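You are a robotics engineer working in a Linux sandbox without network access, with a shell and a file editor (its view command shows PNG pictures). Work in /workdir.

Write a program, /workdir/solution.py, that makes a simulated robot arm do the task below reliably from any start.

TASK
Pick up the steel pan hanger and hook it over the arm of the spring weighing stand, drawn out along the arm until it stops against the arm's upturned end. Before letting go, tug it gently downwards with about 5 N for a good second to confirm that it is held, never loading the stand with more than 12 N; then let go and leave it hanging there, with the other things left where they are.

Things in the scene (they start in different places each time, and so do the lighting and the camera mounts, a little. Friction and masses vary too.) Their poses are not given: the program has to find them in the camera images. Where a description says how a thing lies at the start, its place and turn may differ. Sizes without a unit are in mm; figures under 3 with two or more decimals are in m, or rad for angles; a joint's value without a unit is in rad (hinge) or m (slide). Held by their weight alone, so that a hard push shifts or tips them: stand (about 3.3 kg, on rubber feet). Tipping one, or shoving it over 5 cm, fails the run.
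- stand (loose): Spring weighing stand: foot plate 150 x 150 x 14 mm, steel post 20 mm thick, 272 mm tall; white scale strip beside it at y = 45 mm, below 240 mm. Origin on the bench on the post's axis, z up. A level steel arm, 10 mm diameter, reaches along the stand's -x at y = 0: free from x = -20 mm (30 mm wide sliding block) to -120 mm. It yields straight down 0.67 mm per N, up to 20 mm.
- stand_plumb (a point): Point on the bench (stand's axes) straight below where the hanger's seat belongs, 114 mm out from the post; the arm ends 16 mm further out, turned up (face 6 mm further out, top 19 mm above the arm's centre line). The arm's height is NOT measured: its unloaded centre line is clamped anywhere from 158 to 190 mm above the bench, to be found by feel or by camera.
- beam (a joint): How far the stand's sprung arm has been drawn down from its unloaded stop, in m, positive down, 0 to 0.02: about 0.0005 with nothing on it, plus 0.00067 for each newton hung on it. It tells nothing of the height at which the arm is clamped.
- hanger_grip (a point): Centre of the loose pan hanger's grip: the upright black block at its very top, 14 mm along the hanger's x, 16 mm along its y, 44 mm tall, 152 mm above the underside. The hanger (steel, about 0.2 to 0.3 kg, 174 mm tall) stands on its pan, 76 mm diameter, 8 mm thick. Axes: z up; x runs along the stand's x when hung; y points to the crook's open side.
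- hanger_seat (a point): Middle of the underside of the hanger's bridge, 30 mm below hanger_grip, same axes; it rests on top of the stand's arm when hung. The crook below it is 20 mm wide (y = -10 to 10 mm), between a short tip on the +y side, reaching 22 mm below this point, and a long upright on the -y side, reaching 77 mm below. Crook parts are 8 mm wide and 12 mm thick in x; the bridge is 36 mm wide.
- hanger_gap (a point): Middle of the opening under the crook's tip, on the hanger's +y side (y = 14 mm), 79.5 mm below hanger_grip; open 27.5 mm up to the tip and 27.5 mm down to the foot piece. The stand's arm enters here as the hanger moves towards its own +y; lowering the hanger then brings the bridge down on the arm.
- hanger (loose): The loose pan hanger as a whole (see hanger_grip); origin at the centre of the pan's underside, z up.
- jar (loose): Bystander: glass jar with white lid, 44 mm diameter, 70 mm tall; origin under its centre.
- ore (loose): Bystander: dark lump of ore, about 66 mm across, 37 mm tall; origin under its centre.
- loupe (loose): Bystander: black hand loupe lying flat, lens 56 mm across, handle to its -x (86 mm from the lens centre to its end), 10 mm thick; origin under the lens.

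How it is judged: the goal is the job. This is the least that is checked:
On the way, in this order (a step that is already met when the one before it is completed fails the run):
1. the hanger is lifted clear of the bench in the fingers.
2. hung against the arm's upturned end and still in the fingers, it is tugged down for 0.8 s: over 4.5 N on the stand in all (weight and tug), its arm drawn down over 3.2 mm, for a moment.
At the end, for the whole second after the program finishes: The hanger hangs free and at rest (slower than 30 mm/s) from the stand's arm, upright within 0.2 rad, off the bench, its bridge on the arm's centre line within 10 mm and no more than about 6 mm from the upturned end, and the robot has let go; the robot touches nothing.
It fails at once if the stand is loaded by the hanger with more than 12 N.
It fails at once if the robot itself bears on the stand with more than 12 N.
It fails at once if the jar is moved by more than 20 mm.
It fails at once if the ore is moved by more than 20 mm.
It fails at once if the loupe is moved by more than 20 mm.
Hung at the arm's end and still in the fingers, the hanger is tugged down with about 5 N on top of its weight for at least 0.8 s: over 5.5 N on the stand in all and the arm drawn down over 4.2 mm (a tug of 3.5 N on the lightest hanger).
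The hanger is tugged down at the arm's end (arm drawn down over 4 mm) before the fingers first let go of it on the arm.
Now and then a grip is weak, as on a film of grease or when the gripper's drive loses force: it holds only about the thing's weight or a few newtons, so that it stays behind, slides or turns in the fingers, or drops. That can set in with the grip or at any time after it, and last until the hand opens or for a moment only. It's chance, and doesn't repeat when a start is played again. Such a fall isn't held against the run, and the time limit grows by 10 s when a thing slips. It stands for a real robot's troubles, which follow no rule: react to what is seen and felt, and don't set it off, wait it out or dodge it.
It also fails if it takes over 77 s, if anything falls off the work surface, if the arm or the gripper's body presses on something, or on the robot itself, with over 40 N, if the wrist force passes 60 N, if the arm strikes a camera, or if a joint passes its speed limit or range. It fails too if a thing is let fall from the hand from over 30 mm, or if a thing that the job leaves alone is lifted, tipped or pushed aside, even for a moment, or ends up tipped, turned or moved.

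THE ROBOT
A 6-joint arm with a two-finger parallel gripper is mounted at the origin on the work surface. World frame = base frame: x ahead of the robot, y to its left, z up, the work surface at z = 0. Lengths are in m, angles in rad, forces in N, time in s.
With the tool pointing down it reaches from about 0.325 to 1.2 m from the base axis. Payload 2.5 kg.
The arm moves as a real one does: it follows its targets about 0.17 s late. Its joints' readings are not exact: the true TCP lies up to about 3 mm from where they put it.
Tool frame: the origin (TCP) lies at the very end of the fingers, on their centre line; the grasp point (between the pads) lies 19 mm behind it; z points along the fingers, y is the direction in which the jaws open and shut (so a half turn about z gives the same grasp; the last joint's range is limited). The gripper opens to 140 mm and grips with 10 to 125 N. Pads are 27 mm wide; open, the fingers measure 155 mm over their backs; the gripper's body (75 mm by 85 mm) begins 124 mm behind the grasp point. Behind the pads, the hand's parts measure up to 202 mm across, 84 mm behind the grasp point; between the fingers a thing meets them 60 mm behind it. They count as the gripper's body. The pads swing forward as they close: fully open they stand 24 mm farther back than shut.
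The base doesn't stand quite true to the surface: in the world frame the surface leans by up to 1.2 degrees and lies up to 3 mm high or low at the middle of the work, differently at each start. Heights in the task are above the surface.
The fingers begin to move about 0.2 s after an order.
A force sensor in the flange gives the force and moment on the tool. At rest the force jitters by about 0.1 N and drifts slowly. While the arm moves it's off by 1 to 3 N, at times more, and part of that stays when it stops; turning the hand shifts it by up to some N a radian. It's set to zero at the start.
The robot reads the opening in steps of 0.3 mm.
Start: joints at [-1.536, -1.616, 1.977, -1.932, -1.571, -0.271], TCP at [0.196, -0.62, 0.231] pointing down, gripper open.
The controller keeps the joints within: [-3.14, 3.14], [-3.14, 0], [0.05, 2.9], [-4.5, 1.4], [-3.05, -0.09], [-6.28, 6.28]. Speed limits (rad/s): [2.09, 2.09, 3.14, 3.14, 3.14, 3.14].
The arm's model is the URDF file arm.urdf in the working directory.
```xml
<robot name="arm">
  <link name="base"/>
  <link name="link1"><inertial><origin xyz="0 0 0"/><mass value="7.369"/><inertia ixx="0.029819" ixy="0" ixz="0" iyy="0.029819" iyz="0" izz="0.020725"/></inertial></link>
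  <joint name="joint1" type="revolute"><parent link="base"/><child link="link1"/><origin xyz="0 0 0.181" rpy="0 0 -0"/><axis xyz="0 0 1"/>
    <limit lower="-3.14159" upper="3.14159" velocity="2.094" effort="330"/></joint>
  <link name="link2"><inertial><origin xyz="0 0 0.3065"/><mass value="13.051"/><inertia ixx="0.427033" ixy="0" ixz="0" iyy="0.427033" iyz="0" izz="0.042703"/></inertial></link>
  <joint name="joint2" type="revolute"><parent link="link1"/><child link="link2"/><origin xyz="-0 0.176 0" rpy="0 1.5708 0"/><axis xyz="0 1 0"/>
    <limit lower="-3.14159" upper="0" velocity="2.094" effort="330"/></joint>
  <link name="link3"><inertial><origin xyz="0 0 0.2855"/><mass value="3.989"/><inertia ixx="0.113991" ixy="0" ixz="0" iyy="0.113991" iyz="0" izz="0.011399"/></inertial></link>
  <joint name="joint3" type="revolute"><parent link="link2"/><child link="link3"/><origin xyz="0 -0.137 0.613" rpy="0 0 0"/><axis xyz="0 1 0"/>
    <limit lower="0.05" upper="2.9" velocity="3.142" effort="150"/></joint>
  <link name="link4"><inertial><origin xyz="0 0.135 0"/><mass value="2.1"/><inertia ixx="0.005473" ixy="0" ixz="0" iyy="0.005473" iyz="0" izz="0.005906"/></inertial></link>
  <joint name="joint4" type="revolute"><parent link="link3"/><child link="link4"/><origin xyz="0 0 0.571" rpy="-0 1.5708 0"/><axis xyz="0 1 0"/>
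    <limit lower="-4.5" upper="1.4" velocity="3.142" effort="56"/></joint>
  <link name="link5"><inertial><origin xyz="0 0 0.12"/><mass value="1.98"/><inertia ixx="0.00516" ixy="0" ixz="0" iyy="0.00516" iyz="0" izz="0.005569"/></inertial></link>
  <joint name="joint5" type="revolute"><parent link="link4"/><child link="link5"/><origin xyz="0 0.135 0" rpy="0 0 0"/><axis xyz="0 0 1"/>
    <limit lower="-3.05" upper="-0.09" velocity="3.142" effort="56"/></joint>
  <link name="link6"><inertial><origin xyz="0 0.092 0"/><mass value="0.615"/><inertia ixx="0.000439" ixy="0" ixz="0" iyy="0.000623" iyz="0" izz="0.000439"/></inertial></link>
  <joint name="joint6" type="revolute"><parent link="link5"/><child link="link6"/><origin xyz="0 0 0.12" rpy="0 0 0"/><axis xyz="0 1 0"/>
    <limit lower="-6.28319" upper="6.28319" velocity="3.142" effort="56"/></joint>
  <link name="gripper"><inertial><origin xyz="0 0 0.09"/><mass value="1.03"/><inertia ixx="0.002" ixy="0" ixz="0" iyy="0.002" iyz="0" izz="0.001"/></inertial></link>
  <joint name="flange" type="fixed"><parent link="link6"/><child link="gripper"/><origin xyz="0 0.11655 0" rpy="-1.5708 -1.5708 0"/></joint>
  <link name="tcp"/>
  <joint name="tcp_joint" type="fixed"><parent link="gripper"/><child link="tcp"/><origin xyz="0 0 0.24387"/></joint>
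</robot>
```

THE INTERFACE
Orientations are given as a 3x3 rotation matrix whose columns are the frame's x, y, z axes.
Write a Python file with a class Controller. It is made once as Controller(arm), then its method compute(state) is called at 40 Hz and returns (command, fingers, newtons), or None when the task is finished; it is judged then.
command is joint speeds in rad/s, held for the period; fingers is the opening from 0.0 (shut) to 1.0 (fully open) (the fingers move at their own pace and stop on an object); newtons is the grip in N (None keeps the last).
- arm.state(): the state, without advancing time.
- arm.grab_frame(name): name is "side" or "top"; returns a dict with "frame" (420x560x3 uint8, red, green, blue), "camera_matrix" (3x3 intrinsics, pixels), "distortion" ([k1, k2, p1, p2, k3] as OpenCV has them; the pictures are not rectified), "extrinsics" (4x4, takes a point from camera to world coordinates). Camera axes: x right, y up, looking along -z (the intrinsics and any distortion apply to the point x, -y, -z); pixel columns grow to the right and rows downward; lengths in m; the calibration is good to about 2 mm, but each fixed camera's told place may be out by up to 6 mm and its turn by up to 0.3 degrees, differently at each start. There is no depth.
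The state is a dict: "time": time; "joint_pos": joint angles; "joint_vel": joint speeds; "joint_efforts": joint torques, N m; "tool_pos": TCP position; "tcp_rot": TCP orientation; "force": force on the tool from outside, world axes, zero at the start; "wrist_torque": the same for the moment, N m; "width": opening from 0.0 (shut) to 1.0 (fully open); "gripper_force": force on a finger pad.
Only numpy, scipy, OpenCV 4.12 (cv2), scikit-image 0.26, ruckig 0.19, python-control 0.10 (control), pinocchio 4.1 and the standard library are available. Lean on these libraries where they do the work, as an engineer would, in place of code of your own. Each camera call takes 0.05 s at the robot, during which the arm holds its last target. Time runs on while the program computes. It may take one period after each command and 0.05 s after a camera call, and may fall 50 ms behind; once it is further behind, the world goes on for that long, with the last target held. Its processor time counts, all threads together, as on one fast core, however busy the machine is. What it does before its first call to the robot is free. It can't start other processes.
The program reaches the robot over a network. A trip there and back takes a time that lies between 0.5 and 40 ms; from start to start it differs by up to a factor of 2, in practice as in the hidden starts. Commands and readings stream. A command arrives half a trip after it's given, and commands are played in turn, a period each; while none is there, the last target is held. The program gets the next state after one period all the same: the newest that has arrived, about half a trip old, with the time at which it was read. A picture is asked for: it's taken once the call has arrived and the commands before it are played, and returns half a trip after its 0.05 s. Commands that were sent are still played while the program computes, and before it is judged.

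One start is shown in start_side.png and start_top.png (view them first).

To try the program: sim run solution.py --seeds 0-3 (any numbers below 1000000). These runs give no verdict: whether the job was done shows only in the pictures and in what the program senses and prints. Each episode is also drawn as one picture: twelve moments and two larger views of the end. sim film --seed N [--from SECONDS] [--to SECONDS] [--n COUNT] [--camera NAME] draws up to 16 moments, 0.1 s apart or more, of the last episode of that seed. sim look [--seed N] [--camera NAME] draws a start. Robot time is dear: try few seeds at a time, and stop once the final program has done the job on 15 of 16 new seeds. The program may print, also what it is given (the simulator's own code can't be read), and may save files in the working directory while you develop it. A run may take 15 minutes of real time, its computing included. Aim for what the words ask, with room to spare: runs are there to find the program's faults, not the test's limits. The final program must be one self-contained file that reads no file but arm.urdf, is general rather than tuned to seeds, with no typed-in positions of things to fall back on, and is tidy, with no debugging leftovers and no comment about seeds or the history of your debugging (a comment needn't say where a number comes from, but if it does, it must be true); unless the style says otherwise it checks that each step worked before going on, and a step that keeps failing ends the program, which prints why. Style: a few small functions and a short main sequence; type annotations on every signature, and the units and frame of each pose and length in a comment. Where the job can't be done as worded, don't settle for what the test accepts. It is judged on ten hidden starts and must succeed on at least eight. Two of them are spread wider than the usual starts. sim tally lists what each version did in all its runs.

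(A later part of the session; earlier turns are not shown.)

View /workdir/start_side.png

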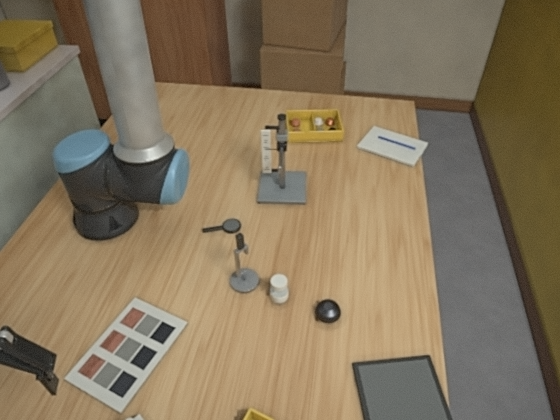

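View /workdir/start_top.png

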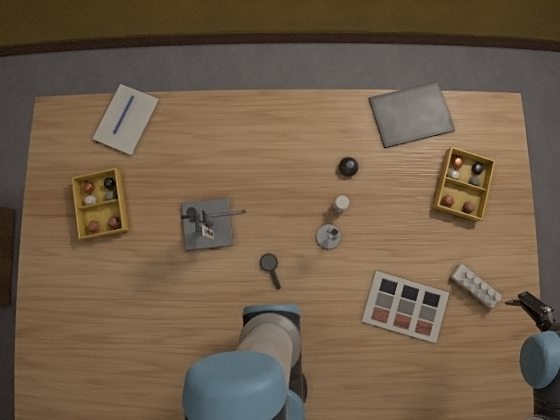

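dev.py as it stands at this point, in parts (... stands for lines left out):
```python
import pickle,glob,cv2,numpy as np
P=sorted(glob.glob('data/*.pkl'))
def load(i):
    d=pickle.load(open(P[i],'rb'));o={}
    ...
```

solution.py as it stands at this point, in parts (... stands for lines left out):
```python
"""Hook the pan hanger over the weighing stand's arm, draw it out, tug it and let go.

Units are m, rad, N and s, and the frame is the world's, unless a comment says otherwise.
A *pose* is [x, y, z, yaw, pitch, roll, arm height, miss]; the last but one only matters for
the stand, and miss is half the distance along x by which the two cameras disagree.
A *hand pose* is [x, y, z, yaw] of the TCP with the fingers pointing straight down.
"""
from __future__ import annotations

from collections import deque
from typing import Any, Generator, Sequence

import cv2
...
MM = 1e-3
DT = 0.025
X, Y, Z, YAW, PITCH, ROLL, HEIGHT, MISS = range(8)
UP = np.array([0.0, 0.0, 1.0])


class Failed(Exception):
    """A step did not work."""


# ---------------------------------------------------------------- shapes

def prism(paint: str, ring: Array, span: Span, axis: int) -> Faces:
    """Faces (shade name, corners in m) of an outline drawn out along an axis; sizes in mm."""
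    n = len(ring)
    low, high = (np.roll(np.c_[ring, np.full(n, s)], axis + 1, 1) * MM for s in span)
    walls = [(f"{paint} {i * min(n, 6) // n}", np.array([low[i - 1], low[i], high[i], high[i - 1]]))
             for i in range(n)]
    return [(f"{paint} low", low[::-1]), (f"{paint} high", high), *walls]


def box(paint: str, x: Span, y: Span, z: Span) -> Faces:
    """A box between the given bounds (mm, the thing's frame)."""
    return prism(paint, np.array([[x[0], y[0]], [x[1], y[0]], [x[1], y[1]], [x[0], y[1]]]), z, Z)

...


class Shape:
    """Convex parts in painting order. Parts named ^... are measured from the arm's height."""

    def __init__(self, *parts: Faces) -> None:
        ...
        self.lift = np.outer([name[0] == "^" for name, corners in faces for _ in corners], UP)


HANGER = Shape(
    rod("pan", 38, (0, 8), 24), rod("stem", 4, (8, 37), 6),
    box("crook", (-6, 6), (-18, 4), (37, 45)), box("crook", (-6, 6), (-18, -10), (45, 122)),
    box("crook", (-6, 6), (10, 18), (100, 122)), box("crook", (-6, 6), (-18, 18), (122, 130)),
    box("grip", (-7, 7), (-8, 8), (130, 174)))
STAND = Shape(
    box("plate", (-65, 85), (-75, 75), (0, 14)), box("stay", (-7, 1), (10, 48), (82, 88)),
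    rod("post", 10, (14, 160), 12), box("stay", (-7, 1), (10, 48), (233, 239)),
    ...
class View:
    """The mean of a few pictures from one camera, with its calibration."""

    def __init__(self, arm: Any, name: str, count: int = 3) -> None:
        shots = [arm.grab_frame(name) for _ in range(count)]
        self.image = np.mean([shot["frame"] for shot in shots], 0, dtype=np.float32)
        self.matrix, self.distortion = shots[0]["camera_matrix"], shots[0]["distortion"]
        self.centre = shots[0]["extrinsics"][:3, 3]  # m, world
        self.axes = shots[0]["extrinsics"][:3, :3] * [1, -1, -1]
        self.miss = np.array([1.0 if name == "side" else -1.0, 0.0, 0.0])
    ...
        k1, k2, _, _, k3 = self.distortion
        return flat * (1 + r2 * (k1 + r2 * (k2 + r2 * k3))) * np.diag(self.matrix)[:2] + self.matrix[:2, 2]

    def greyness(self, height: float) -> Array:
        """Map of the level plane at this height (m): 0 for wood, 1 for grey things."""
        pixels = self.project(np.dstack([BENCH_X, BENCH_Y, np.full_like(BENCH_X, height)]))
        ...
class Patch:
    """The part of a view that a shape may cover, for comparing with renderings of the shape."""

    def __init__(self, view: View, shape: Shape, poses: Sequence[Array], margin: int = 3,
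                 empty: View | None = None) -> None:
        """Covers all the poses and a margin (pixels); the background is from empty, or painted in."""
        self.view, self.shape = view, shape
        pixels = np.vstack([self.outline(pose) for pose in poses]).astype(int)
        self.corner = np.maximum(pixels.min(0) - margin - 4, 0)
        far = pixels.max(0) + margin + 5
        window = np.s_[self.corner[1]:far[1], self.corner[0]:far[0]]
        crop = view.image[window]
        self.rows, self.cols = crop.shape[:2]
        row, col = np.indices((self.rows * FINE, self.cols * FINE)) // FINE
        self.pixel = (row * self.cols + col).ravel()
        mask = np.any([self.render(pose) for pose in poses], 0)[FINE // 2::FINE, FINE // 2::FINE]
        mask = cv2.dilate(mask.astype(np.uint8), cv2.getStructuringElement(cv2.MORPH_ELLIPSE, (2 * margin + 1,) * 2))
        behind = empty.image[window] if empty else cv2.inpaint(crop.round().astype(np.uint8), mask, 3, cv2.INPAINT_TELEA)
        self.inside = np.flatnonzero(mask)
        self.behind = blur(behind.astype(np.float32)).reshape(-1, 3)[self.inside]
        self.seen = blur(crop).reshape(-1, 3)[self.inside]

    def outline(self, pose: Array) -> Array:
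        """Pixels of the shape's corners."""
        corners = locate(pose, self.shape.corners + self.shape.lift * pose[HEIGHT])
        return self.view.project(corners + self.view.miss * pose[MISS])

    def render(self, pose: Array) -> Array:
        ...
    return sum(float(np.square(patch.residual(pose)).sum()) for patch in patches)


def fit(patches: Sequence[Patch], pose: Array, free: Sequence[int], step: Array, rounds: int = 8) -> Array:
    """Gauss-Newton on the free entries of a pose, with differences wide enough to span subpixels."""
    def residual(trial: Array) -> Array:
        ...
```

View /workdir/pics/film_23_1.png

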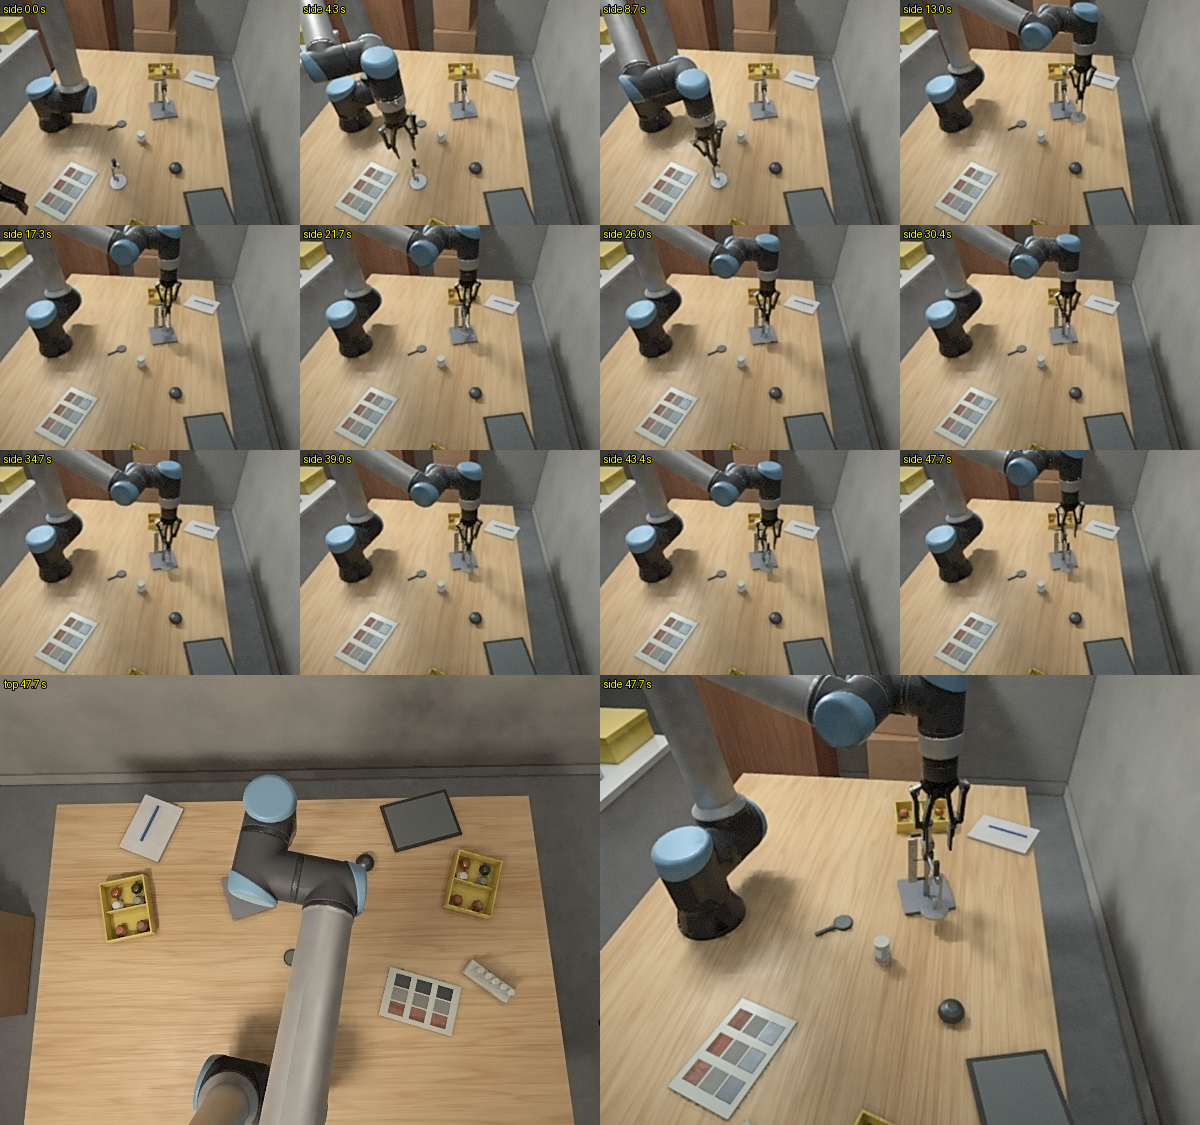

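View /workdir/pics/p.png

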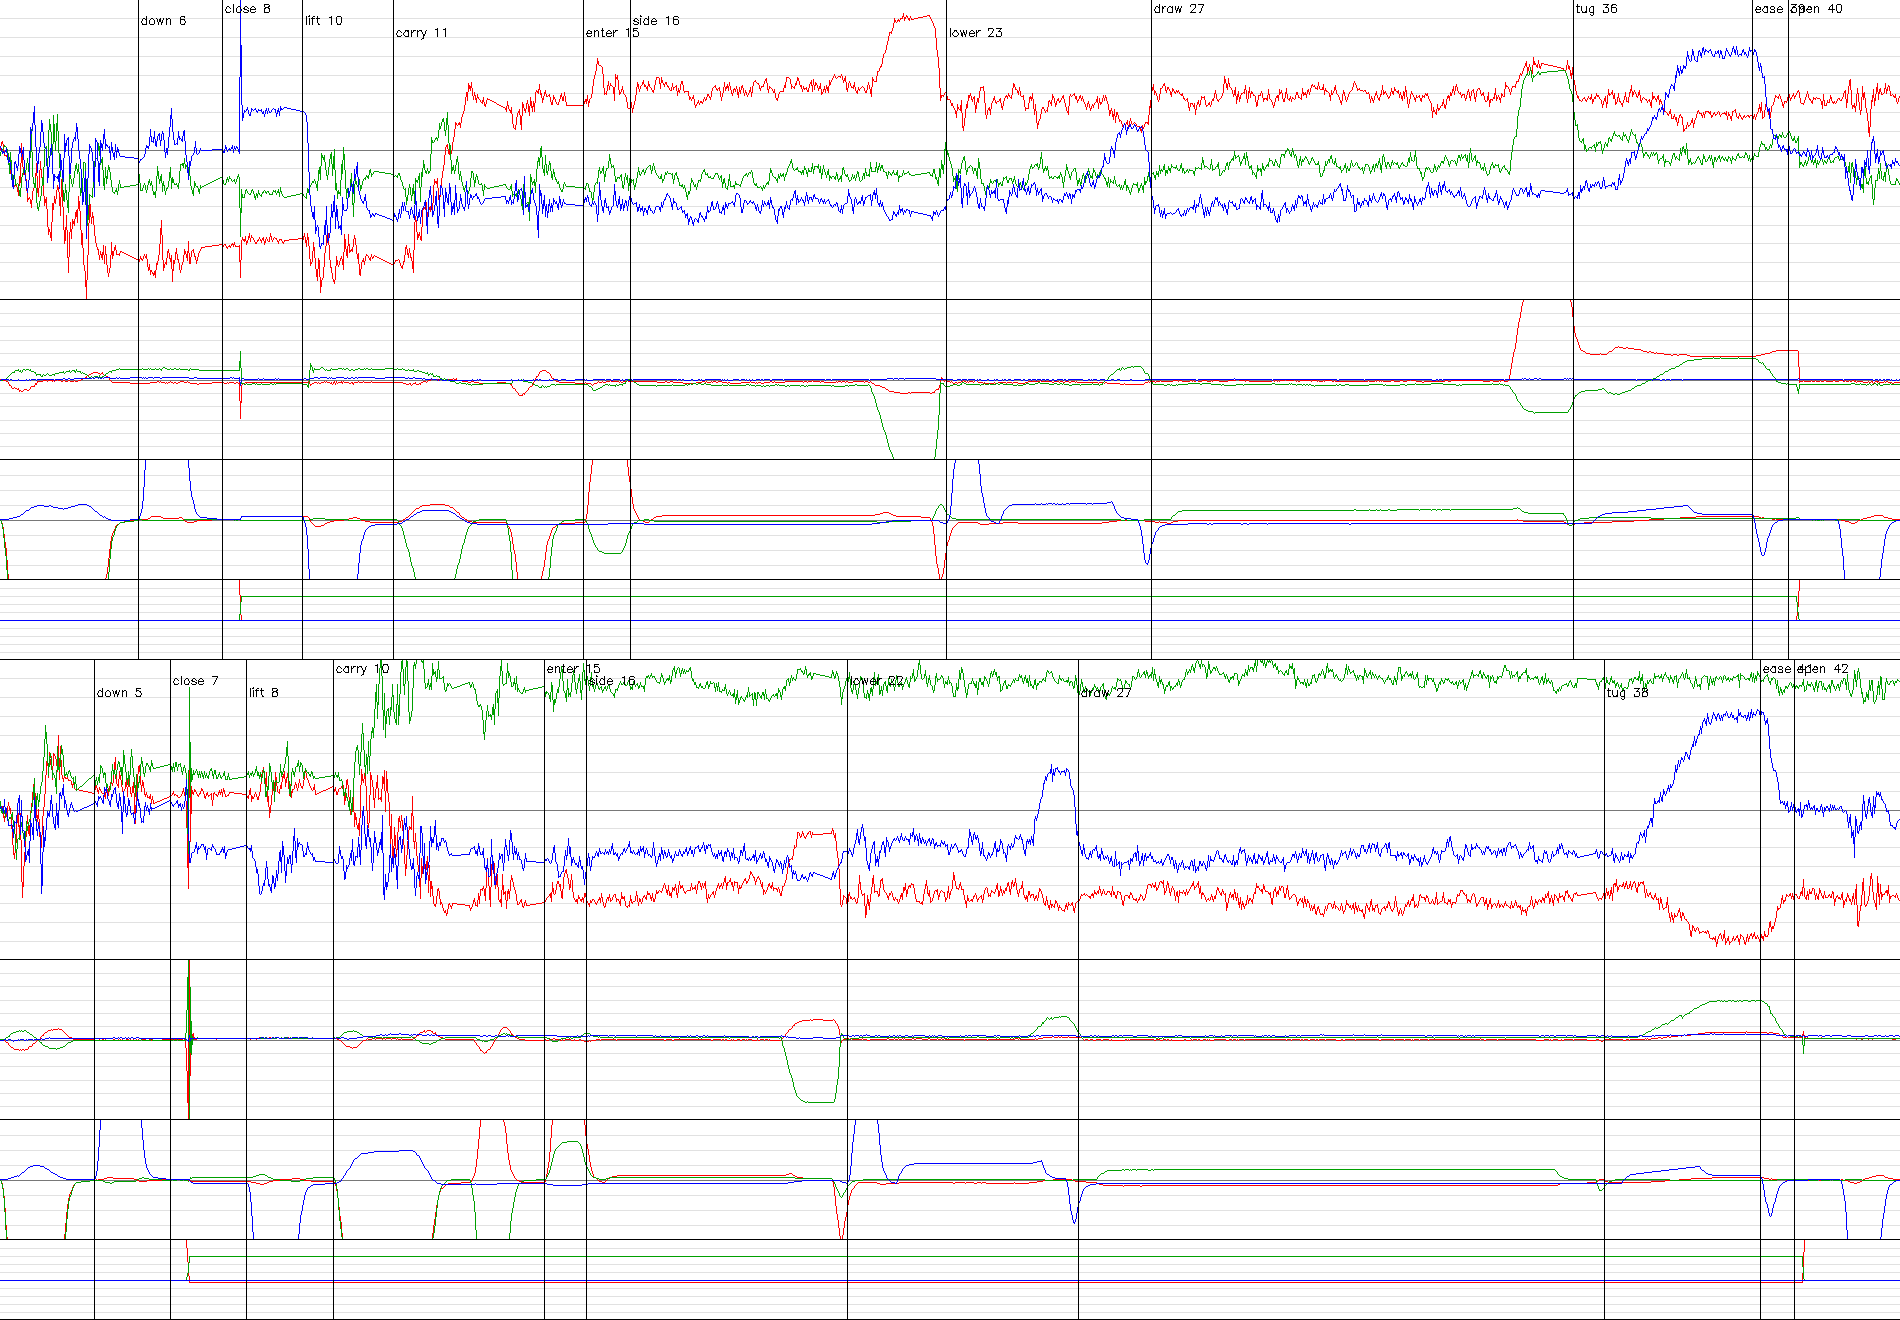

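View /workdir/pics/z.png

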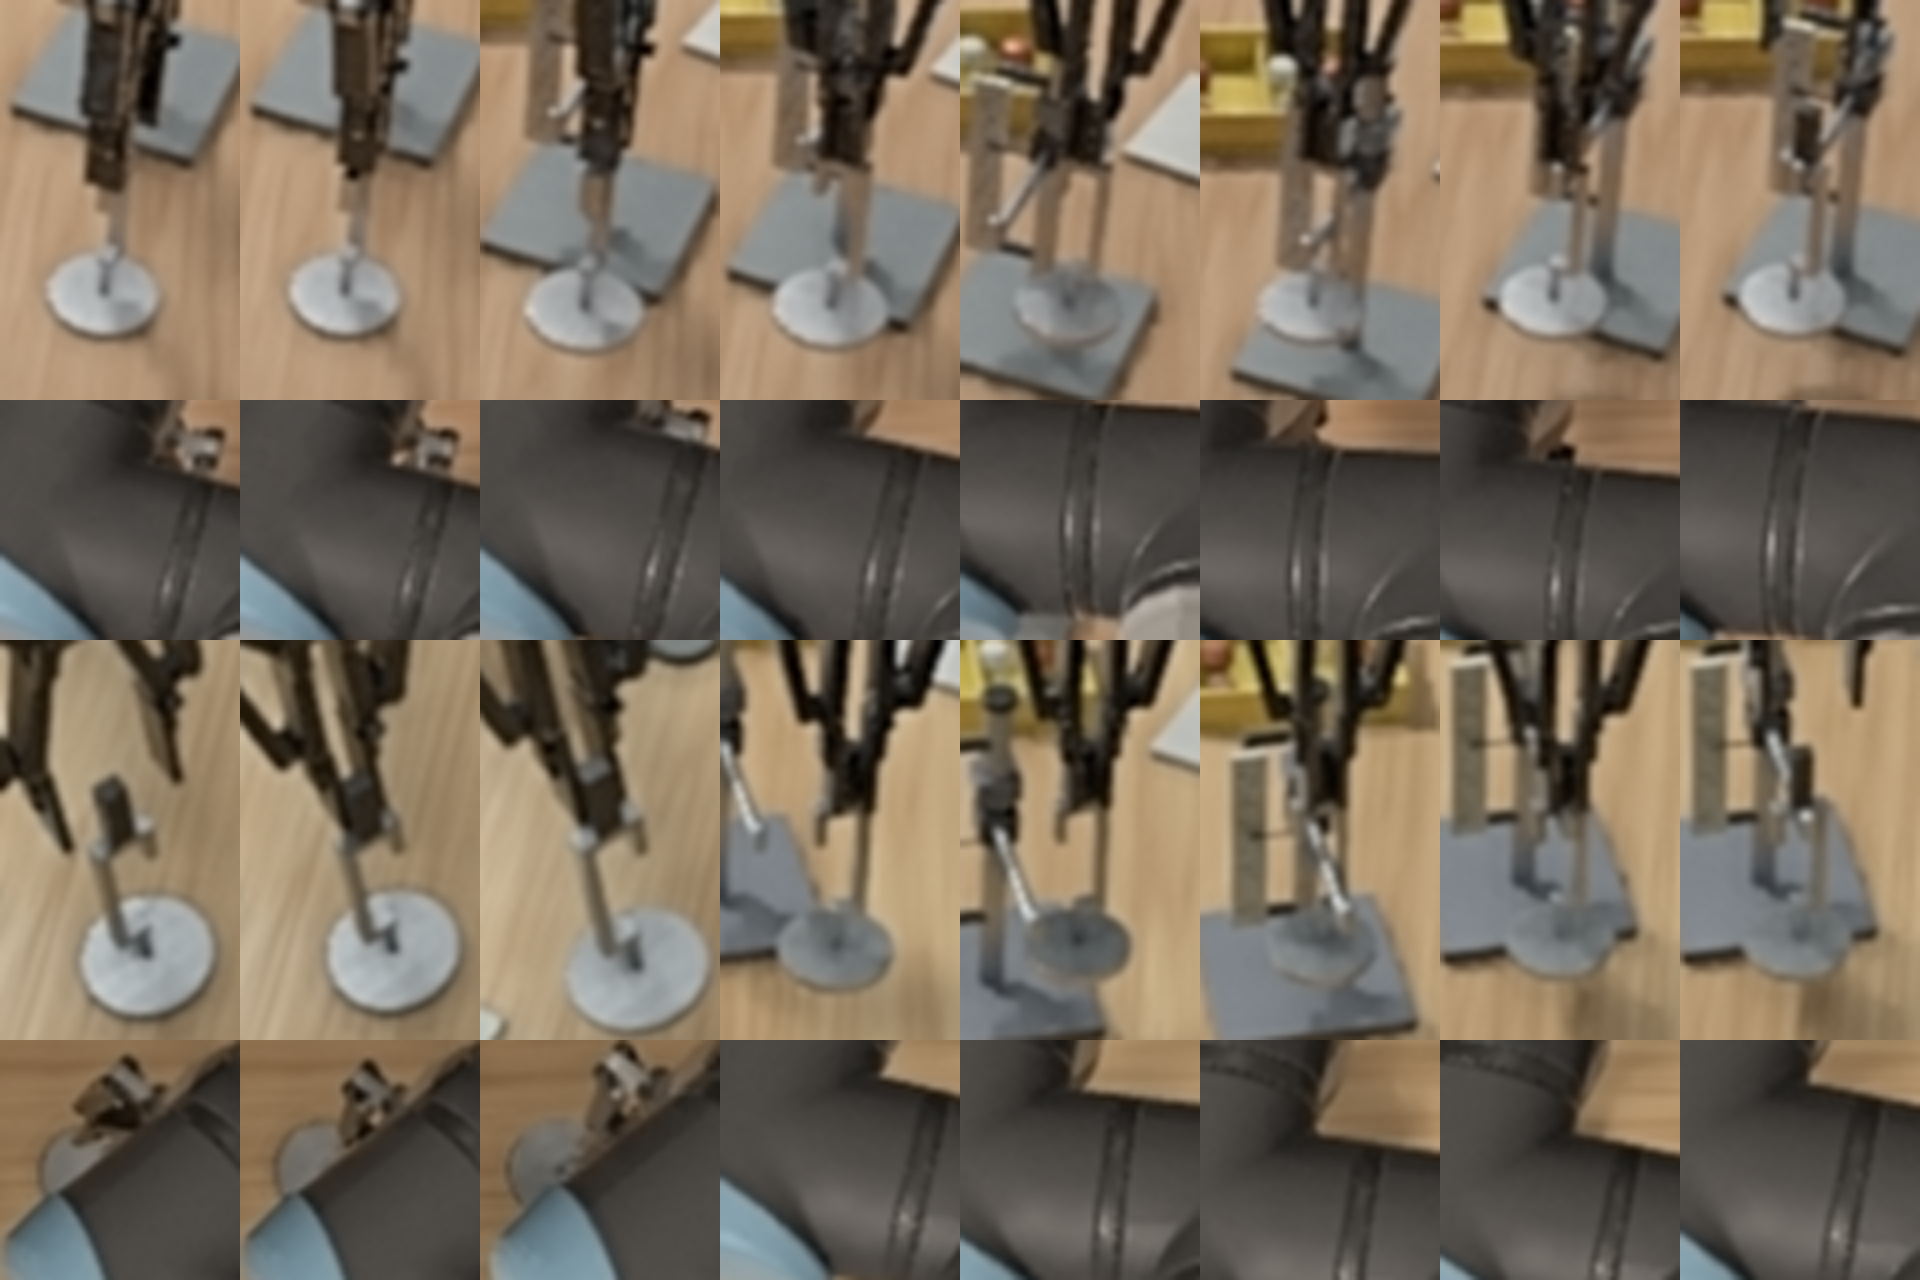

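```bash
cd /workdir; cp solution.py v0.py; python - <<'E'
s=open('solution.py').read()
s=s[:s.index("def spot(")]
s=s.replace("from typing import Any, Generator, Sequence","from copy import copy\nfrom typing import Any, Callable, Generator, Sequence")
s=s.replace('''HANGER = Shape(
    rod("pan", 38, (0, 8), 24), rod("stem", 4, (8, 37), 6),
    box("crook", (-6, 6), (-18, 4), (37, 45)), box("crook", (-6, 6), (-18, -10), (45, 122)),
    box("crook", (-6, 6), (10, 18), (100, 122)), box("crook", (-6, 6), (-18, 18), (122, 130)),
    box("grip", (-7, 7), (-8, 8), (130, 174)))
''','''HANGER_PARTS = (
    rod("pan", 38, (0, 8), 24), rod("stem", 4, (8, 37), 6),
    box("crook", (-6, 6), (-18, 4), (37, 45)), box("crook", (-6, 6), (-18, -10), (45, 122)),
    box("crook", (-6, 6), (10, 18), (100, 122)), box("crook", (-6, 6), (-18, 18), (122, 130)),
    box("grip", (-7, 7), (-8, 8), (130, 174)))
HANGER = Shape(*HANGER_PARTS)
HELD = Shape(*HANGER_PARTS, box("^finger", (-13, 13), (-16, -8), (0, 120)),
             box("^finger", (-13, 13), (8, 16), (0, 120)))
''')
s=s.replace("Parts named ^... are measured from the arm's height.","Parts named ^... are measured from the pose's height entry.")
s=s.replace('''A *pose* is [x, y, z, yaw, pitch, roll, arm height, miss]; the last but one only matters for
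the stand, and miss is half the distance along x by which the two cameras disagree.''','''A *pose* is [x, y, z, yaw, pitch, roll, height, miss]. Height is that of the stand's arm, or of the
fingertips on the hanger, in the thing's frame; miss is half the cameras' disagreement along x.''')
s=s.replace('''def __init__(self, arm: Any, name: str, count: int = 3) -> None:
        shots = [arm.grab_frame(name) for _ in range(count)]''','''def __init__(self, arm: Any, name: str, bias: Array) -> None:
        """bias (m, world) is how far off the cameras place things; it is taken out here."""
        shots = [arm.grab_frame(name) for _ in range(3)]''').replace('shots[0]["extrinsics"][:3, 3]  #','shots[0]["extrinsics"][:3, 3] - bias  #')
a=s.index("    def greyness("); b=s.index("def blur(")
s=s[:a]+'''    def across(self, point: Array) -> Array:
        """Matrix that keeps the part of an offset lying across the line of sight to a point (m)."""
        ray = (point - self.centre) / np.linalg.norm(point - self.centre)
        return np.eye(3) - np.outer(ray, ray)

    def greyness(self, height: float, empty: Array | None) -> Array:
        """Map of the level plane at a height (m): 1 for grey things not in the empty picture, 0 for wood."""
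        pixels = self.project(np.dstack([BENCH_X, BENCH_Y, np.full_like(BENCH_X, height)])).astype(np.float32)
        flat = cv2.remap(self.image, pixels, None, cv2.INTER_LINEAR, borderMode=cv2.BORDER_REPLICATE)
        warmth = np.clip(600 * (flat[..., 0] - flat[..., 2]) / (flat.sum(2) + 20), 0, 255)
        wood = np.maximum(cv2.medianBlur(warmth.astype(np.uint8), 91), 0.7 * np.median(warmth))
        grey = np.clip(2 - 2.5 * warmth / wood, 0, 1)
        if empty is not None:
            change = abs(flat - cv2.remap(empty, pixels, None, cv2.INTER_LINEAR)).max(2)
            grey *= np.clip(change / 5 - 1, 0, 1)
        return grey.astype(np.float32)


'''+s[b:]
a=s.index("    def __init__(self, view: View, shape"); b=s.index("    def outline(")
s=s[:a]+'''    def __init__(self, view: View, shape: Shape, poses: Sequence[Array], margin: int = 3,
                 empty: Array | None = None) -> None:
        """Covers all the poses and a margin (pixels). Without an empty picture the background is painted in."""
        self.view, self.shape = view, shape
        pixels = np.vstack([self.outline(pose) for pose in poses]).astype(int)
        self.corner = np.maximum(pixels.min(0) - margin - 4, 0)
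        far = pixels.max(0) + margin + 5
        self.window = np.s_[self.corner[1]:far[1], self.corner[0]:far[0]]
        crop = view.image[self.window]
        self.rows, self.cols = crop.shape[:2]
        row, col = np.indices((self.rows * FINE, self.cols * FINE)) // FINE
        self.pixel = (row * self.cols + col).ravel()
        mask = np.any([self.render(pose) for pose in poses], 0)[FINE // 2::FINE, FINE // 2::FINE]
        mask = cv2.dilate(mask.astype(np.uint8), cv2.getStructuringElement(cv2.MORPH_ELLIPSE, (2 * margin + 1,) * 2))
        if empty is None:
            self.background = cv2.inpaint(crop.round().astype(np.uint8), mask, 3, cv2.INPAINT_TELEA)
        else:
            self.background = empty[self.window] * np.median((crop + 1) / (empty[self.window] + 1), (0, 1))
        self.inside = np.flatnonzero(mask)
        self.behind = blur(self.background.astype(np.float32)).reshape(-1, 3)[self.inside]
        self.seen = blur(crop).reshape(-1, 3)[self.inside]

'''+s[b:]
s=s.replace("from copy import copy\n","")
s+='''def spot(views: Sequence[View], empties: Sequence[Array | None], level: float,
         templates: Sequence[tuple[Array, Array]]) -> tuple[float, Array, int]:
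    """Find a flat grey foot whose underside is near a level (m), by (grey area, wood area) templates.

    Returns the score (0 to 1), a rough pose and the number of the best template.
    """
    thickness = 10 * MM
    kernels = [(grey / grey.sum() - wood / wood.sum()).astype(np.float32) for grey, wood in templates]
    greys = [view.greyness(level + thickness, empty) for view, empty in zip(views, empties)]
    scores = [[cv2.filter2D(grey, -1, kernel) for kernel in kernels] for grey in greys]
    agreed = np.mean([[0.95 * cv2.dilate(s, np.ones((9, 9))) + 0.05 * s for s in maps] for maps in scores], 0)
    best, i, j = np.unravel_index(agreed.argmax(), agreed.shape)
    near = np.s_[max(i - 6, 0):i + 7, max(j - 6, 0):j + 7]
    lhs, rhs = [], []
    for view, maps in zip(views, scores):
        peak = maps[best][near].argmax()
        point = np.array([BENCH_X[near].flat[peak], BENCH_Y[near].flat[peak], level + thickness])
        lhs.append(view.across(point) @ np.c_[np.eye(3), view.miss])
        rhs.append(view.across(point) @ point)
    x, y, z, miss = np.linalg.lstsq(np.vstack(lhs), np.concatenate(rhs), rcond=None)[0]
    return float(agreed.max()), np.array([x, y, z - thickness, 0, 0, 0, 0, miss]), int(best)


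def find_stand(views: Sequence[View]) -> Array:
    """The stand's pose."""
    yaws = np.radians(np.arange(0, 90, 7.5))
    reach = [np.maximum(abs(np.cos(a) * NEAR_X + np.sin(a) * NEAR_Y),
                        abs(np.cos(a) * NEAR_Y - np.sin(a) * NEAR_X)) for a in yaws]
    squares = [((r > 0.04) & (r < 0.073), (r > 0.079) & (r < 0.097)) for r in reach]
    score, plate, best = spot(views, [None, None], 0.0, squares)
    if score < 0.6:
        raise Failed("the stand is not to be seen")
    plate[HEIGHT] = 174 * MM
    turns = [changed(plate, YAW, yaws[best] + k * np.pi / 2) for k in range(4)]
    turns = [np.r_[locate(turn, [-10 * MM, 0, 0]), turn[3:]] for turn in turns]  # from plate centre to post
    patches = [Patch(view, STAND, turns, 4) for view in views]
    pose = best_of(patches, [fit(patches, turn, [X, Y, YAW], FIT_STEP, 2) for turn in turns])
    for free in ([X, Y, Z, YAW, PITCH, ROLL, MISS], range(8)):
        heights = [changed(pose, HEIGHT, height) for height in np.arange(156, 194, 3) * MM]
        patches = [Patch(view, STAND, heights[::4], 4) for view in views]
        pose = fit(patches, best_of(patches, heights), free, FIT_STEP)
    return pose


def find_hanger(views: Sequence[View], empties: Sequence[Array | None], levels: Sequence[float]) -> Array:
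    """The pose of the upright hanger, whose underside is near one of the levels (m)."""
    r = np.hypot(NEAR_X, NEAR_Y)
    disc = [((r > 0.025) & (r < 0.037), (r > 0.04) & (r < 0.05))]
    score, pose, _ = max((spot(views, empties, level, disc) for level in levels), key=lambda found: found[0])
    if score < 0.55:
        raise Failed("the hanger is not to be seen upright")
    for yaws in (np.arange(0, 360, 45), np.arange(0, 360, 15)):
        turns = [changed(pose, YAW, yaw) for yaw in np.radians(yaws)]
        patches = [Patch(view, HANGER, turns, 3, empty) for view, empty in zip(views, empties)]
        turns.sort(key=lambda turn: misfit(patches, turn))
        pose = best_of(patches, [fit(patches, turn, [X, Y, Z, YAW, PITCH, ROLL, MISS], HANGER_STEP, 4)
                                 for turn in turns[:len(turns) // 6]])
    return pose


def find_held(view: View, empty: Array, expected: Array) -> Array:
    """The pose of the hanger in the fingers from the side view alone, which leaves its y as expected."""
    places = [expected + np.r_[dx, 0, dz, np.zeros(5)] * MM for dx in range(-16, 17, 4) for dz in range(-40, 21, 5)]
    patches = [Patch(view, HANGER, places[::2], 3, empty)]
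    patches[0].shape = HELD
    pose = best_of(patches, places)
    turns = [changed(pose, YAW, pose[YAW] + k * np.pi / 2) for k in range(4)]
    pose = best_of(patches, [fit(patches, turn, [X, Z], HANGER_STEP, 3) for turn in turns])
    pose = best_of(patches, [changed(pose, HEIGHT, height) for height in np.arange(130, 175, 4) * MM])
    return fit(patches, pose, [X, Z, PITCH, ROLL, HEIGHT], HANGER_STEP)


class Scene:
    """What the cameras tell of the stand and the hanger. Made with the robot out of the way."""

    def __init__(self, arm: Any) -> None:
        self.arm, self.bias = arm, np.zeros(3)
        views = self.look()
        self.stand = find_stand(views)
        self.hanger = find_hanger(views, [None, None], [0.0])
        self.empties = []  # the pictures with the hanger painted out
        for view in views:
            patch = Patch(view, HANGER, [self.hanger])
            self.empties.append(view.image.copy())
            self.empties[-1][patch.window] = patch.background
        # The bench is near z = 0 between the two things, so a height seen there is the cameras' error.
        middle = (self.stand[:3] + self.hanger[:3]) / 2
        across = sum(view.across(middle) for view in views)
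        self.bias = middle[Z] * np.r_[-np.linalg.solve(across[:2, :2], across[:2, 2]), 1]  # m, world
        self.stand[:3] -= self.bias
        self.hanger[:3] -= self.bias
        self.inward, self.sideways = locate(self.stand, np.eye(3)[:2]) - self.stand[:3]  # the stand's x and y

    def look(self) -> list[View]:
        """Fresh views from both cameras."""
        return [View(self.arm, name, self.bias) for name in ("side", "top")]

    def on_arm(self, x: float, y: float, z: float) -> Array:
        """World position (m) of a point in the stand's frame (m), z counted from the top of its arm."""
        return locate(self.stand, [x, y, self.stand[HEIGHT] + ARM_RADIUS + z])

    def find_again(self) -> Array:
        """Find the hanger on the bench or on the arm; returns its seat's offset from the goal (m, stand's axes)."""
        goal = self.on_arm(END_X, 0, 0)
        self.hanger = find_hanger(self.look(), self.empties, [self.stand[Z], goal[Z] - SEAT[Z]])
        return relative(self.stand, locate(self.hanger, SEAT)) - relative(self.stand, goal)


# ---------------------------------------------------------------- motion

class Robot:
    """Straight-line moves of the downward hand; each is a generator of commands."""

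    def __init__(self, state: dict) -> None:
        self.model = pin.buildModelFromUrdf("arm.urdf")
        self.data = self.model.createData()
        self.tcp = self.model.getFrameId("tcp")
        self.joints = np.array(state["joint_pos"])  # the target that the commands add up to
        rot = state["tcp_rot"]
        self.hand = np.r_[state["tool_pos"], np.arctan2(rot[1, 0], rot[0, 0])]  # target hand pose
        self.home = self.hand.copy()
        self.opening = FULL_OPENING  # m
        self.way_back: list[Array] = []  # hand poses from above the hanger's place to where it is now
        self.forces: deque[Array] = deque(maxlen=10)
        self.zero = np.zeros(3)
        self.sense(state)

    def sense(self, state: dict) -> None:
        """Take in a new state. Level forces come from the moment, which is far steadier than the force."""
        self.state = state
        moment = state["wrist_torque"]
        self.forces.append(np.array([-moment[Y] / LEVER, moment[X] / LEVER, state["force"][Z]]))

    def force(self, count: int = 2) -> Array:
        """Mean of the latest readings of the force on the hand since the last tare (N, world)."""
        return np.mean(list(self.forces)[-count:], 0) - self.zero

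    def holds(self) -> bool:
        """Whether the fingers are shut on something as thick as the hanger's grip."""
        return self.opening == 0 and 10 * MM < FULL_OPENING * self.state["width"] < 18 * MM

    def command(self, hand: Array) -> Command:
        """The command that takes the target to a nearby hand pose in one period."""
        rot = pin.rpy.rpyToMatrix(np.pi, 0.0, hand[YAW])
        joints = self.joints.copy()
        for _ in range(3):
            jacobian = pin.computeFrameJacobian(self.model, self.data, joints, self.tcp, pin.LOCAL_WORLD_ALIGNED)
            now = pin.updateFramePlacement(self.model, self.data, self.tcp)
            joints += np.linalg.solve(jacobian, np.r_[hand[:3] - now.translation, pin.log3(rot @ now.rotation.T)])
        speeds = (joints - self.joints) / DT
        self.joints, self.hand = joints, np.array(hand)
        return speeds, self.opening / FULL_OPENING, GRIP_FORCE

    def wait(self, seconds: float) -> Steps:
        """Hold still."""
        for _ in range(round(seconds / DT)):
            yield self.command(self.hand)

    def tare(self) -> Steps:
        """Come to rest and count forces from there."""
        yield from self.wait(0.5)
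        self.zero = np.mean(self.forces, 0)

    def fingers(self, opening: float) -> Steps:
        """Bring the fingers gently to an opening (m)."""
        start = FULL_OPENING * self.state["width"]
        for self.opening in np.linspace(start, opening, 2 + int(abs(opening - start) / (0.06 * DT))):
            yield self.command(self.hand)
        yield from self.wait(0.4)

    def move(self, hand: Array, speed: float, force: float = np.inf) -> Steps:
        """Go straight to a hand pose at up to a speed (m/s) per axis; a level force over the limit (N) fails."""
        plan, path = InputParameter(4), Trajectory(4)
        plan.current_position, plan.target_position = list(self.hand), list(hand)
        plan.max_velocity = [speed] * 3 + [1.6]
        plan.max_acceleration = [0.8] * 3 + [4.0]
        plan.max_jerk = [5.0] * 3 + [25.0]
        plan.synchronization = Synchronization.Phase
        Ruckig(4).calculate(plan, path)
        for time in np.arange(DT, path.duration + DT, DT):
            yield self.command(np.array(path.at_time(min(time, path.duration))[0]))
            if np.linalg.norm(self.force()[:2]) > force:
                yield from self.recoil()
                raise Failed("something is in the way")

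    def shift(self, offset: Array, speed: float, force: float = np.inf) -> Steps:
        """Move by an offset (m, world) without turning."""
        yield from self.move(self.hand + np.r_[offset, 0], speed, force)

    def recoil(self) -> Steps:
        """Take the target back to where the lagging arm was when it felt something."""
        for hand in np.linspace(self.hand, np.r_[self.state["tool_pos"], self.hand[YAW]], 3)[1:]:
            yield self.command(hand)

    def feel(self, direction: Array, reach: float, speed: float, force: float) -> Steps:
        """Creep (m/s) along a direction (world) for up to reach (m); returns whether a force (N) stopped it."""
        for _ in range(round(reach / speed / DT)):
            yield self.command(self.hand + np.r_[direction * speed * DT, 0])
            if -self.force() @ direction > force:
                yield from self.recoil()
                return True
        return False

    def press(self, wanted: Array, tolerance: float, seconds: float) -> Steps:
        """Servo the force on the hand (N, world); returns whether its z kept within tolerance (N) for that long."""
        start, steady = self.hand[Z], 0.0
        for _ in range(round(10 / DT)):
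            speed = np.clip((self.force() - wanted) * YIELD, -8 * MM, 8 * MM)
            yield self.command(self.hand + np.r_[speed * DT, 0])
            steady = steady + DT if abs(self.force(6)[Z] - wanted[Z]) < tolerance else 0.0
            if steady >= seconds or abs(self.hand[Z] - start) > 55 * MM:
                break
        return steady >= seconds


# ---------------------------------------------------------------- the job

def require(condition: bool, why: str) -> None:
    """Fail the step unless the condition holds."""
    if not condition:
        raise Failed(why)


def pick(robot: Robot, scene: Scene) -> Steps:
    """Grip the hanger across its y and lift it clear of everything on the bench."""
    yaw = YAW_CENTRE + wrap(scene.hanger[YAW] - YAW_CENTRE, np.pi)
    grasp = np.r_[locate(scene.hanger, GRASP), yaw]
    robot.opening = 60 * MM
    yield from robot.move(changed(grasp, Z, grasp[Z] + CARRY), 0.45)
    yield from robot.move(grasp, 0.15)
    yield from robot.fingers(0.0)
    require(robot.holds(), "the fingers did not shut on the hanger's grip")
    yield from robot.shift(UP * CARRY, 0.15)
    robot.way_back = [robot.hand]
    require(robot.holds(), "the hanger stayed behind")


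def present(robot: Robot, scene: Scene) -> Steps:
    """Bring the hanger before the stand and check it by camera; returns the TCP's offset from the seat (m, world)."""
    offset = GRASP - SEAT
    yaw = robot.hand[YAW] + wrap(scene.stand[YAW] - scene.hanger[YAW])
    for _ in range(2):
        yield from robot.move(np.r_[scene.on_arm(-0.19, OUTSIDE_Y, ENTRY_Z) + offset, yaw], 0.2)
        robot.way_back[1:] = [robot.hand]
        yield from robot.tare()
        require(robot.holds(), "the hanger was dropped on the way")
        view = View(scene.arm, "side", scene.bias)
        expected = np.r_[robot.hand[:3] - GRASP, scene.stand[YAW], 0, 0, GRASP[Z], scene.stand[MISS]]
        held = find_held(view, scene.empties[0], expected)
        turn = abs(wrap(held[YAW] - expected[YAW]))
        if turn < 3.0:
            break
        yaw -= np.pi * np.sign(yaw - YAW_CENTRE)
    require(turn < 0.1 and max(abs(held[PITCH]), abs(held[ROLL])) < 0.2, "the hanger is turned in the fingers")
    # One camera can't tell lower from nearer: what is too much for a calibration error counts as slip.
    sight = locate(held, SEAT) - view.centre
    level = view.centre + sight * (expected[Z] + SEAT[Z] - view.centre[Z]) / sight[Z]
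    nearer = np.clip(level[Y] - expected[Y], -15 * MM, np.inf)
    seat = view.centre + sight * (expected[Y] + nearer - view.centre[Y]) / sight[Y]
    require(expected[Z] + SEAT[Z] - seat[Z] < 10 * MM, "the hanger has slid down in the fingers")
    return robot.hand[:3] - seat


def hook(robot: Robot, scene: Scene, offset: Array) -> Steps:
    """Pass the gap over the arm, centre the crook on it by touch and lower the bridge onto it."""
    for y, speed, limit in ((OUTSIDE_Y, 0.15, np.inf), (-4 * MM, 0.04, 3.0)):
        yield from robot.move(np.r_[scene.on_arm(ENTRY_X, y, ENTRY_Z) + offset, robot.hand[YAW]], speed, limit)
        robot.way_back.append(robot.hand)
        require(robot.holds(), "the hanger was dropped beside the arm")
    yield from robot.wait(0.2)
    require((yield from robot.feel(scene.sideways, 22 * MM, 6 * MM, 0.7)), "the upright did not meet the arm")
    yield from robot.shift(-4.5 * MM * scene.sideways, 0.04)
    robot.way_back[-1] = robot.hand
    yield from robot.tare()
    require((yield from robot.feel(-UP, ENTRY_Z + 20 * MM, 14 * MM, 3.0)), "the bridge did not meet the arm")
    yield from robot.wait(0.3)
    require(robot.holds() and robot.force(6)[Z] > 1.0, "the hanger does not bear on the arm")


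def draw_out(robot: Robot, scene: Scene) -> Steps:
    """Take the weight off the arm and draw the hanger along it to the upturned end."""
    yield from robot.shift(4 * MM * UP, 0.04)
    yield from robot.wait(0.2)
    stopped = yield from robot.feel(-scene.inward, ENTRY_X - END_X + 20 * MM, 5 * MM, 1.5)
    require(stopped and robot.holds(), "the hanger did not stop against the arm's end")


def tug(robot: Robot, scene: Scene) -> Steps:
    """Pull down for over a second, keeping to the end, then leave the arm just the hanger's weight."""
    held = yield from robot.press(UP * (WEIGHT + TUG) + 0.5 * scene.inward, 1.0, 1.4)
    require(held and robot.holds(), "the arm did not take the tug")
    require((yield from robot.press(UP * WEIGHT, 0.8, 0.4)), "the tug could not be eased off")


def put_back(robot: Robot, scene: Scene) -> Steps:
    """Retrace the way with the hanger still in the fingers and stand it where it was."""
    while robot.way_back and robot.holds():
        yield from robot.move(changed(robot.way_back.pop(), YAW, robot.hand[YAW]), 0.2 if len(robot.way_back) < 2 else 0.05)
    if robot.holds():
        yield from robot.move(changed(robot.hand, Z, scene.hanger[Z] + GRASP[Z] + 35 * MM), 0.15)
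        yield from robot.tare()
        yield from robot.feel(-UP, 50 * MM, 12 * MM, 2.5)


def withdraw(robot: Robot, scene: Scene) -> Steps:
    """Let go, rise clear and go back out of the cameras' way."""
    yield from robot.fingers(40 * MM)
    yield from robot.move(changed(robot.hand, Z, max(robot.hand[Z] + 30 * MM, CLEAR_Z)), 0.2)
    robot.way_back = []
    yield from robot.move(changed(robot.home, Z, CLEAR_Z), 0.5)
    yield from robot.wait(0.3)


def job(robot: Robot, arm: Any) -> Steps:
    """The main sequence, begun again from a fresh look whenever a step fails."""
    scene = Scene(arm)
    for _ in range(ATTEMPTS):
        try:
            yield from pick(robot, scene)
            offset = yield from present(robot, scene)
            yield from hook(robot, scene, offset)
            yield from draw_out(robot, scene)
            yield from tug(robot, scene)
            break
        except Failed as why:
            print(f"{robot.state['time']:.1f} s: {why}")
            yield from put_back(robot, scene)
            yield from withdraw(robot, scene)
            scene.find_again()
    else:
        raise Failed(f"{ATTEMPTS} attempts failed")
    yield from withdraw(robot, scene)
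    off = scene.find_again()
    require(bool(np.all(abs(off) < 8 * MM)), f"the hanger is {np.round(off / MM)} mm from its place on the arm")
    print("The hanger hangs at the arm's end.")


class Controller:
    """Plays the job one period at a time."""

    def __init__(self, arm: Any) -> None:
        self.robot = Robot(arm.state())
        self.steps = job(self.robot, arm)

    def compute(self, state: dict) -> Command | None:
        """The next command, or None once the job is done or given up."""
        self.robot.sense(state)
        try:
            return next(self.steps, None)
        except Failed as why:
            print(f"Giving up: {why}")
            return None
'''
s=s.replace('''def fit(patches''','''def best_of(patches: Sequence[Patch], poses: Sequence[Array]) -> Array:
    """The pose that explains the pictures best."""
    return min(poses, key=lambda pose: misfit(patches, pose))


def fit(patches''',1)
s=s.replace('''UP = np.array([0.0, 0.0, 1.0])
''','''UP = np.array([0.0, 0.0, 1.0])

SEAT = 122 * MM * UP  # underside of the bridge, hanger's frame
GRASP = 142 * MM * UP  # where the TCP goes, hanger's frame
ARM_RADIUS = 5 * MM
END_X = -114 * MM  # the seat against the upturned end, stand's frame
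ENTRY_X = -95 * MM  # where the crook goes over the arm, stand's frame
OUTSIDE_Y = -45 * MM  # the seat with the crook still clear of the arm, stand's frame
ENTRY_Z = 44 * MM  # the seat above the top of the arm with the gap level with it
CARRY = 115 * MM  # lift that takes the pan over the bystanders
CLEAR_Z = 0.31  # TCP height above everything on the bench, world
YAW_CENTRE = -0.5  # hand yaw from which the last joint can turn far either way, world
FULL_OPENING = 0.14
GRIP_FORCE = 60.0
LEVER = 0.28  # from the force sensor down to the crook
YIELD = np.array([0.4, 0.4, 1.5]) * MM  # m/s of hand speed per N of force error, world
WEIGHT = 2.5  # of an average hanger
TUG = 5.0
ATTEMPTS = 3
''')
open('solution.py','w').write(s)
E
cat > t5.py <<'E'
import pickle,glob,time,sys
import solution as so
from solution import *
np.set_printoptions(precision=1,suppress=True,linewidth=200)
SC=np.array([1e3,1e3,1e3,57.3,57.3,57.3,1e3,1e3])
class A:
    def __init__(s,p): s.d=pickle.load(open(p,'rb'));s.k=0
    def grab_frame(s,n): s.k+=1;return s.d[n][s.k%4]
for i,p in enumerate(sorted(glob.glob('data/*.pkl'))):
    t=time.process_time();sc=Scene(A(p));print(i,sc.stand*SC,sc.hanger*SC,sc.bias*1e3,round(time.process_time()-t,1))
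for p in sorted(glob.glob('logs/*.pkl')):
    log,pics,(S,H)=pickle.load(open(p,'rb'))
    for n in('via','stage'):
        V,h=pics[n];v=V[0];v.centre=v.centre-[0,0,(S[2]+H[2])/2]
        e=np.r_[h[:3]-GRASP,S[3],0,0,.142,S[7]];t=time.process_time()
        for k in(0,np.pi):
            e[3]+=k;print(n,(find_held(v,pics['start'][0][0].image,e)-e)*SC,round(time.process_time()-t,2))
E
OMP_NUM_THREADS=1 python t5.py
```

```text
0 [669.7 218.3   1.8  74.6  -0.3   0.1 184.4  -3.3] [669.4  -4.7  -1.8 166.   -0.9  -0.4   0.   -2.8] [-0.3 -1.   2.5] 5.9
1 [512.5 106.    1.   77.8  -0.9  -0.  178.4   0. ] [ 519.7 -248.9   -1.   283.6    0.3    0.7    0.     0.8] [ 0.   0.  -0.2] 6.6
2 [637.5 131.5   0.8  95.4   0.6  -0.9 162.2   0.6] [486.3 -72.   -0.8 279.2  -0.6   0.6   0.    2.3] [ 0.1  0.9 -2.5] 4.4
3 [601.8 309.3   5.4  84.3  -0.8  -0.1 162.8  -0.1] [ 484.6 -148.5   -5.4  300.7    1.7    1.     0.    -0.2] [-0.1 -1.1  2.9] 6.1
4 [585.1 205.1   0.2  77.4   0.6   0.8 180.8   0.2] [481.1   3.6  -0.2  91.3   0.6   0.8   0.    0.3] [-0.  -0.5  1.2] 5.6
5 [605.  272.6  -0.2  87.3   0.1   0.5 190.6   3.5] [ 441.9 -303.4    0.2   27.3    0.4    0.9    0.     2.5] [ 0.1 -2.2  6.8] 5.9
6 [629.3 245.8   4.9  82.5  -0.8  -0.2 171.1  -0.2] [ 486.  -210.8   -4.9  154.1   -0.4   -1.     0.    -0.2] [-0.2 -1.5  4.3] 4.7
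7 [596.7 280.5  -1.9 101.7   0.1   0.2 189.   -2. ] [ 460.4 -165.9    1.9   96.8    0.1    0.8    0.    -0.9] [-0.   2.3 -6.7] 4.3
8 [552.5 144.8  -1.2 101.3   0.5   0.7 182.2  -6. ] [ 543.7 -285.8    1.2  207.1   -0.8    0.1    0.    -4.7] [ 0.   0.3 -1.1] 6.7
9 [572.4  79.3   1.5  79.1  -0.3   0.7 176.    0.9] [ 496.9 -192.    -1.5  -14.4    1.5    0.3    0.     0.5] [ 0.2 -3.2 11.3] 4.0
10 [497.8 189.9   0.4  75.8   0.4  -0.4 167.5   4. ] [484.1 -92.2  -0.4 240.   -0.3   0.8   0.    3.3] [-0.   0.4 -1.3] 4.0
11 [525.1 167.6  -2.3  81.    0.8  -0.9 173.3  -3.7] [ 610.6 -288.1    2.3  209.9    0.5    1.2    0.    -2. ] [ 0.   0.1 -0.4] 4.3
12 [582.4 257.5   0.4  83.1   0.3   0.9 164.8  -3.8] [577.   -6.4  -0.4 345.7   0.8   0.2   0.   -4.2] [-0.  -0.4  1.1] 3.8
13 [530.4 286.9  -1.6 104.1   1.1  -0.  183.   -1.6] [ 423.9 -197.4    1.6  313.6   -1.     0.2    0.    -1.3] [ -0.3   4.8 -13.9] 4.9
14 [576.3 280.1   3.2  76.2  -0.4   0.3 180.   -0.1] [ 477.4 -171.7   -3.2  184.5   -0.1   -1.     0.    -0.5] [ 0.1  1.9 -5.3] 3.4
15 [643.5  84.1  -2.2  86.7   1.    0.1 182.5   1.8] [ 599.6 -344.5    2.2  115.5    0.5    0.3    0.     2.6] [-0.2 -0.7  2.7] 4.0
16 [659.   98.4   5.8  87.4  -0.3  -0.1 166.    1.4] [ 414.7 -384.6   -5.8  213.1    1.3    0.     0.     0.1] [ 0.1  2.1 -8.9] 3.6
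17 [622.9 201.    6.   77.1  -0.6  -0.7 190.9   0.7] [ 425.6 -291.5   -6.   117.8    0.3   -1.2    0.    -0.9] [-0.1 -1.9  6.3] 3.4
18 [650.7 263.9   4.4  76.8   0.1  -0.9 172.5  -1. ] [ 543.4 -162.1   -4.4  205.3    0.9   -0.1    0.    -1.7] [ 0.4  2.4 -6.5] 3.0
19 [610.9 155.   -0.8 107.1  -0.1   0.8 174.    0.9] [ 450.2 -336.9    0.8  315.9    0.2   -1.     0.    -0.4] [ -0.    4.2 -16.3] 3.1
via [-3.3  0.  21.5  0.   0.7  1.6 13.7  0. ] 1.03
via [ -3.3   0.   21.5 180.    0.7   1.6  13.7   0. ] 1.67
stage [-2.1  0.  20.1  0.   1.7  1.2  5.   0. ] 0.61
stage [ -2.1   0.   20.1 180.    1.7   1.2   5.    0. ] 1.27
via [ 8.5  0.  -0.9  0.   0.5 -1.7  2.2  0. ] 0.83
via [  8.5   0.   -0.9 180.    0.5  -1.7   2.2   0. ] 1.67
stage [ 8.   0.  -1.8  0.   0.9 -1.7 12.2  0. ] 0.66
stage [  8.    0.   -1.8 180.    0.9  -1.7  12.2   0. ] 1.41
via [ 1.4  0.   3.   0.   0.3 -0.  19.2  0. ] 0.79
via [  1.4   0.    3.  180.    0.3  -0.   19.2   0. ] 1.78
stage [ 4.1  0.   1.9  0.   0.2 -0.4 25.9  0. ] 0.75
stage [  4.4   0.    1.3 180.    1.2  -0.8  23.5   0. ] 1.61
```

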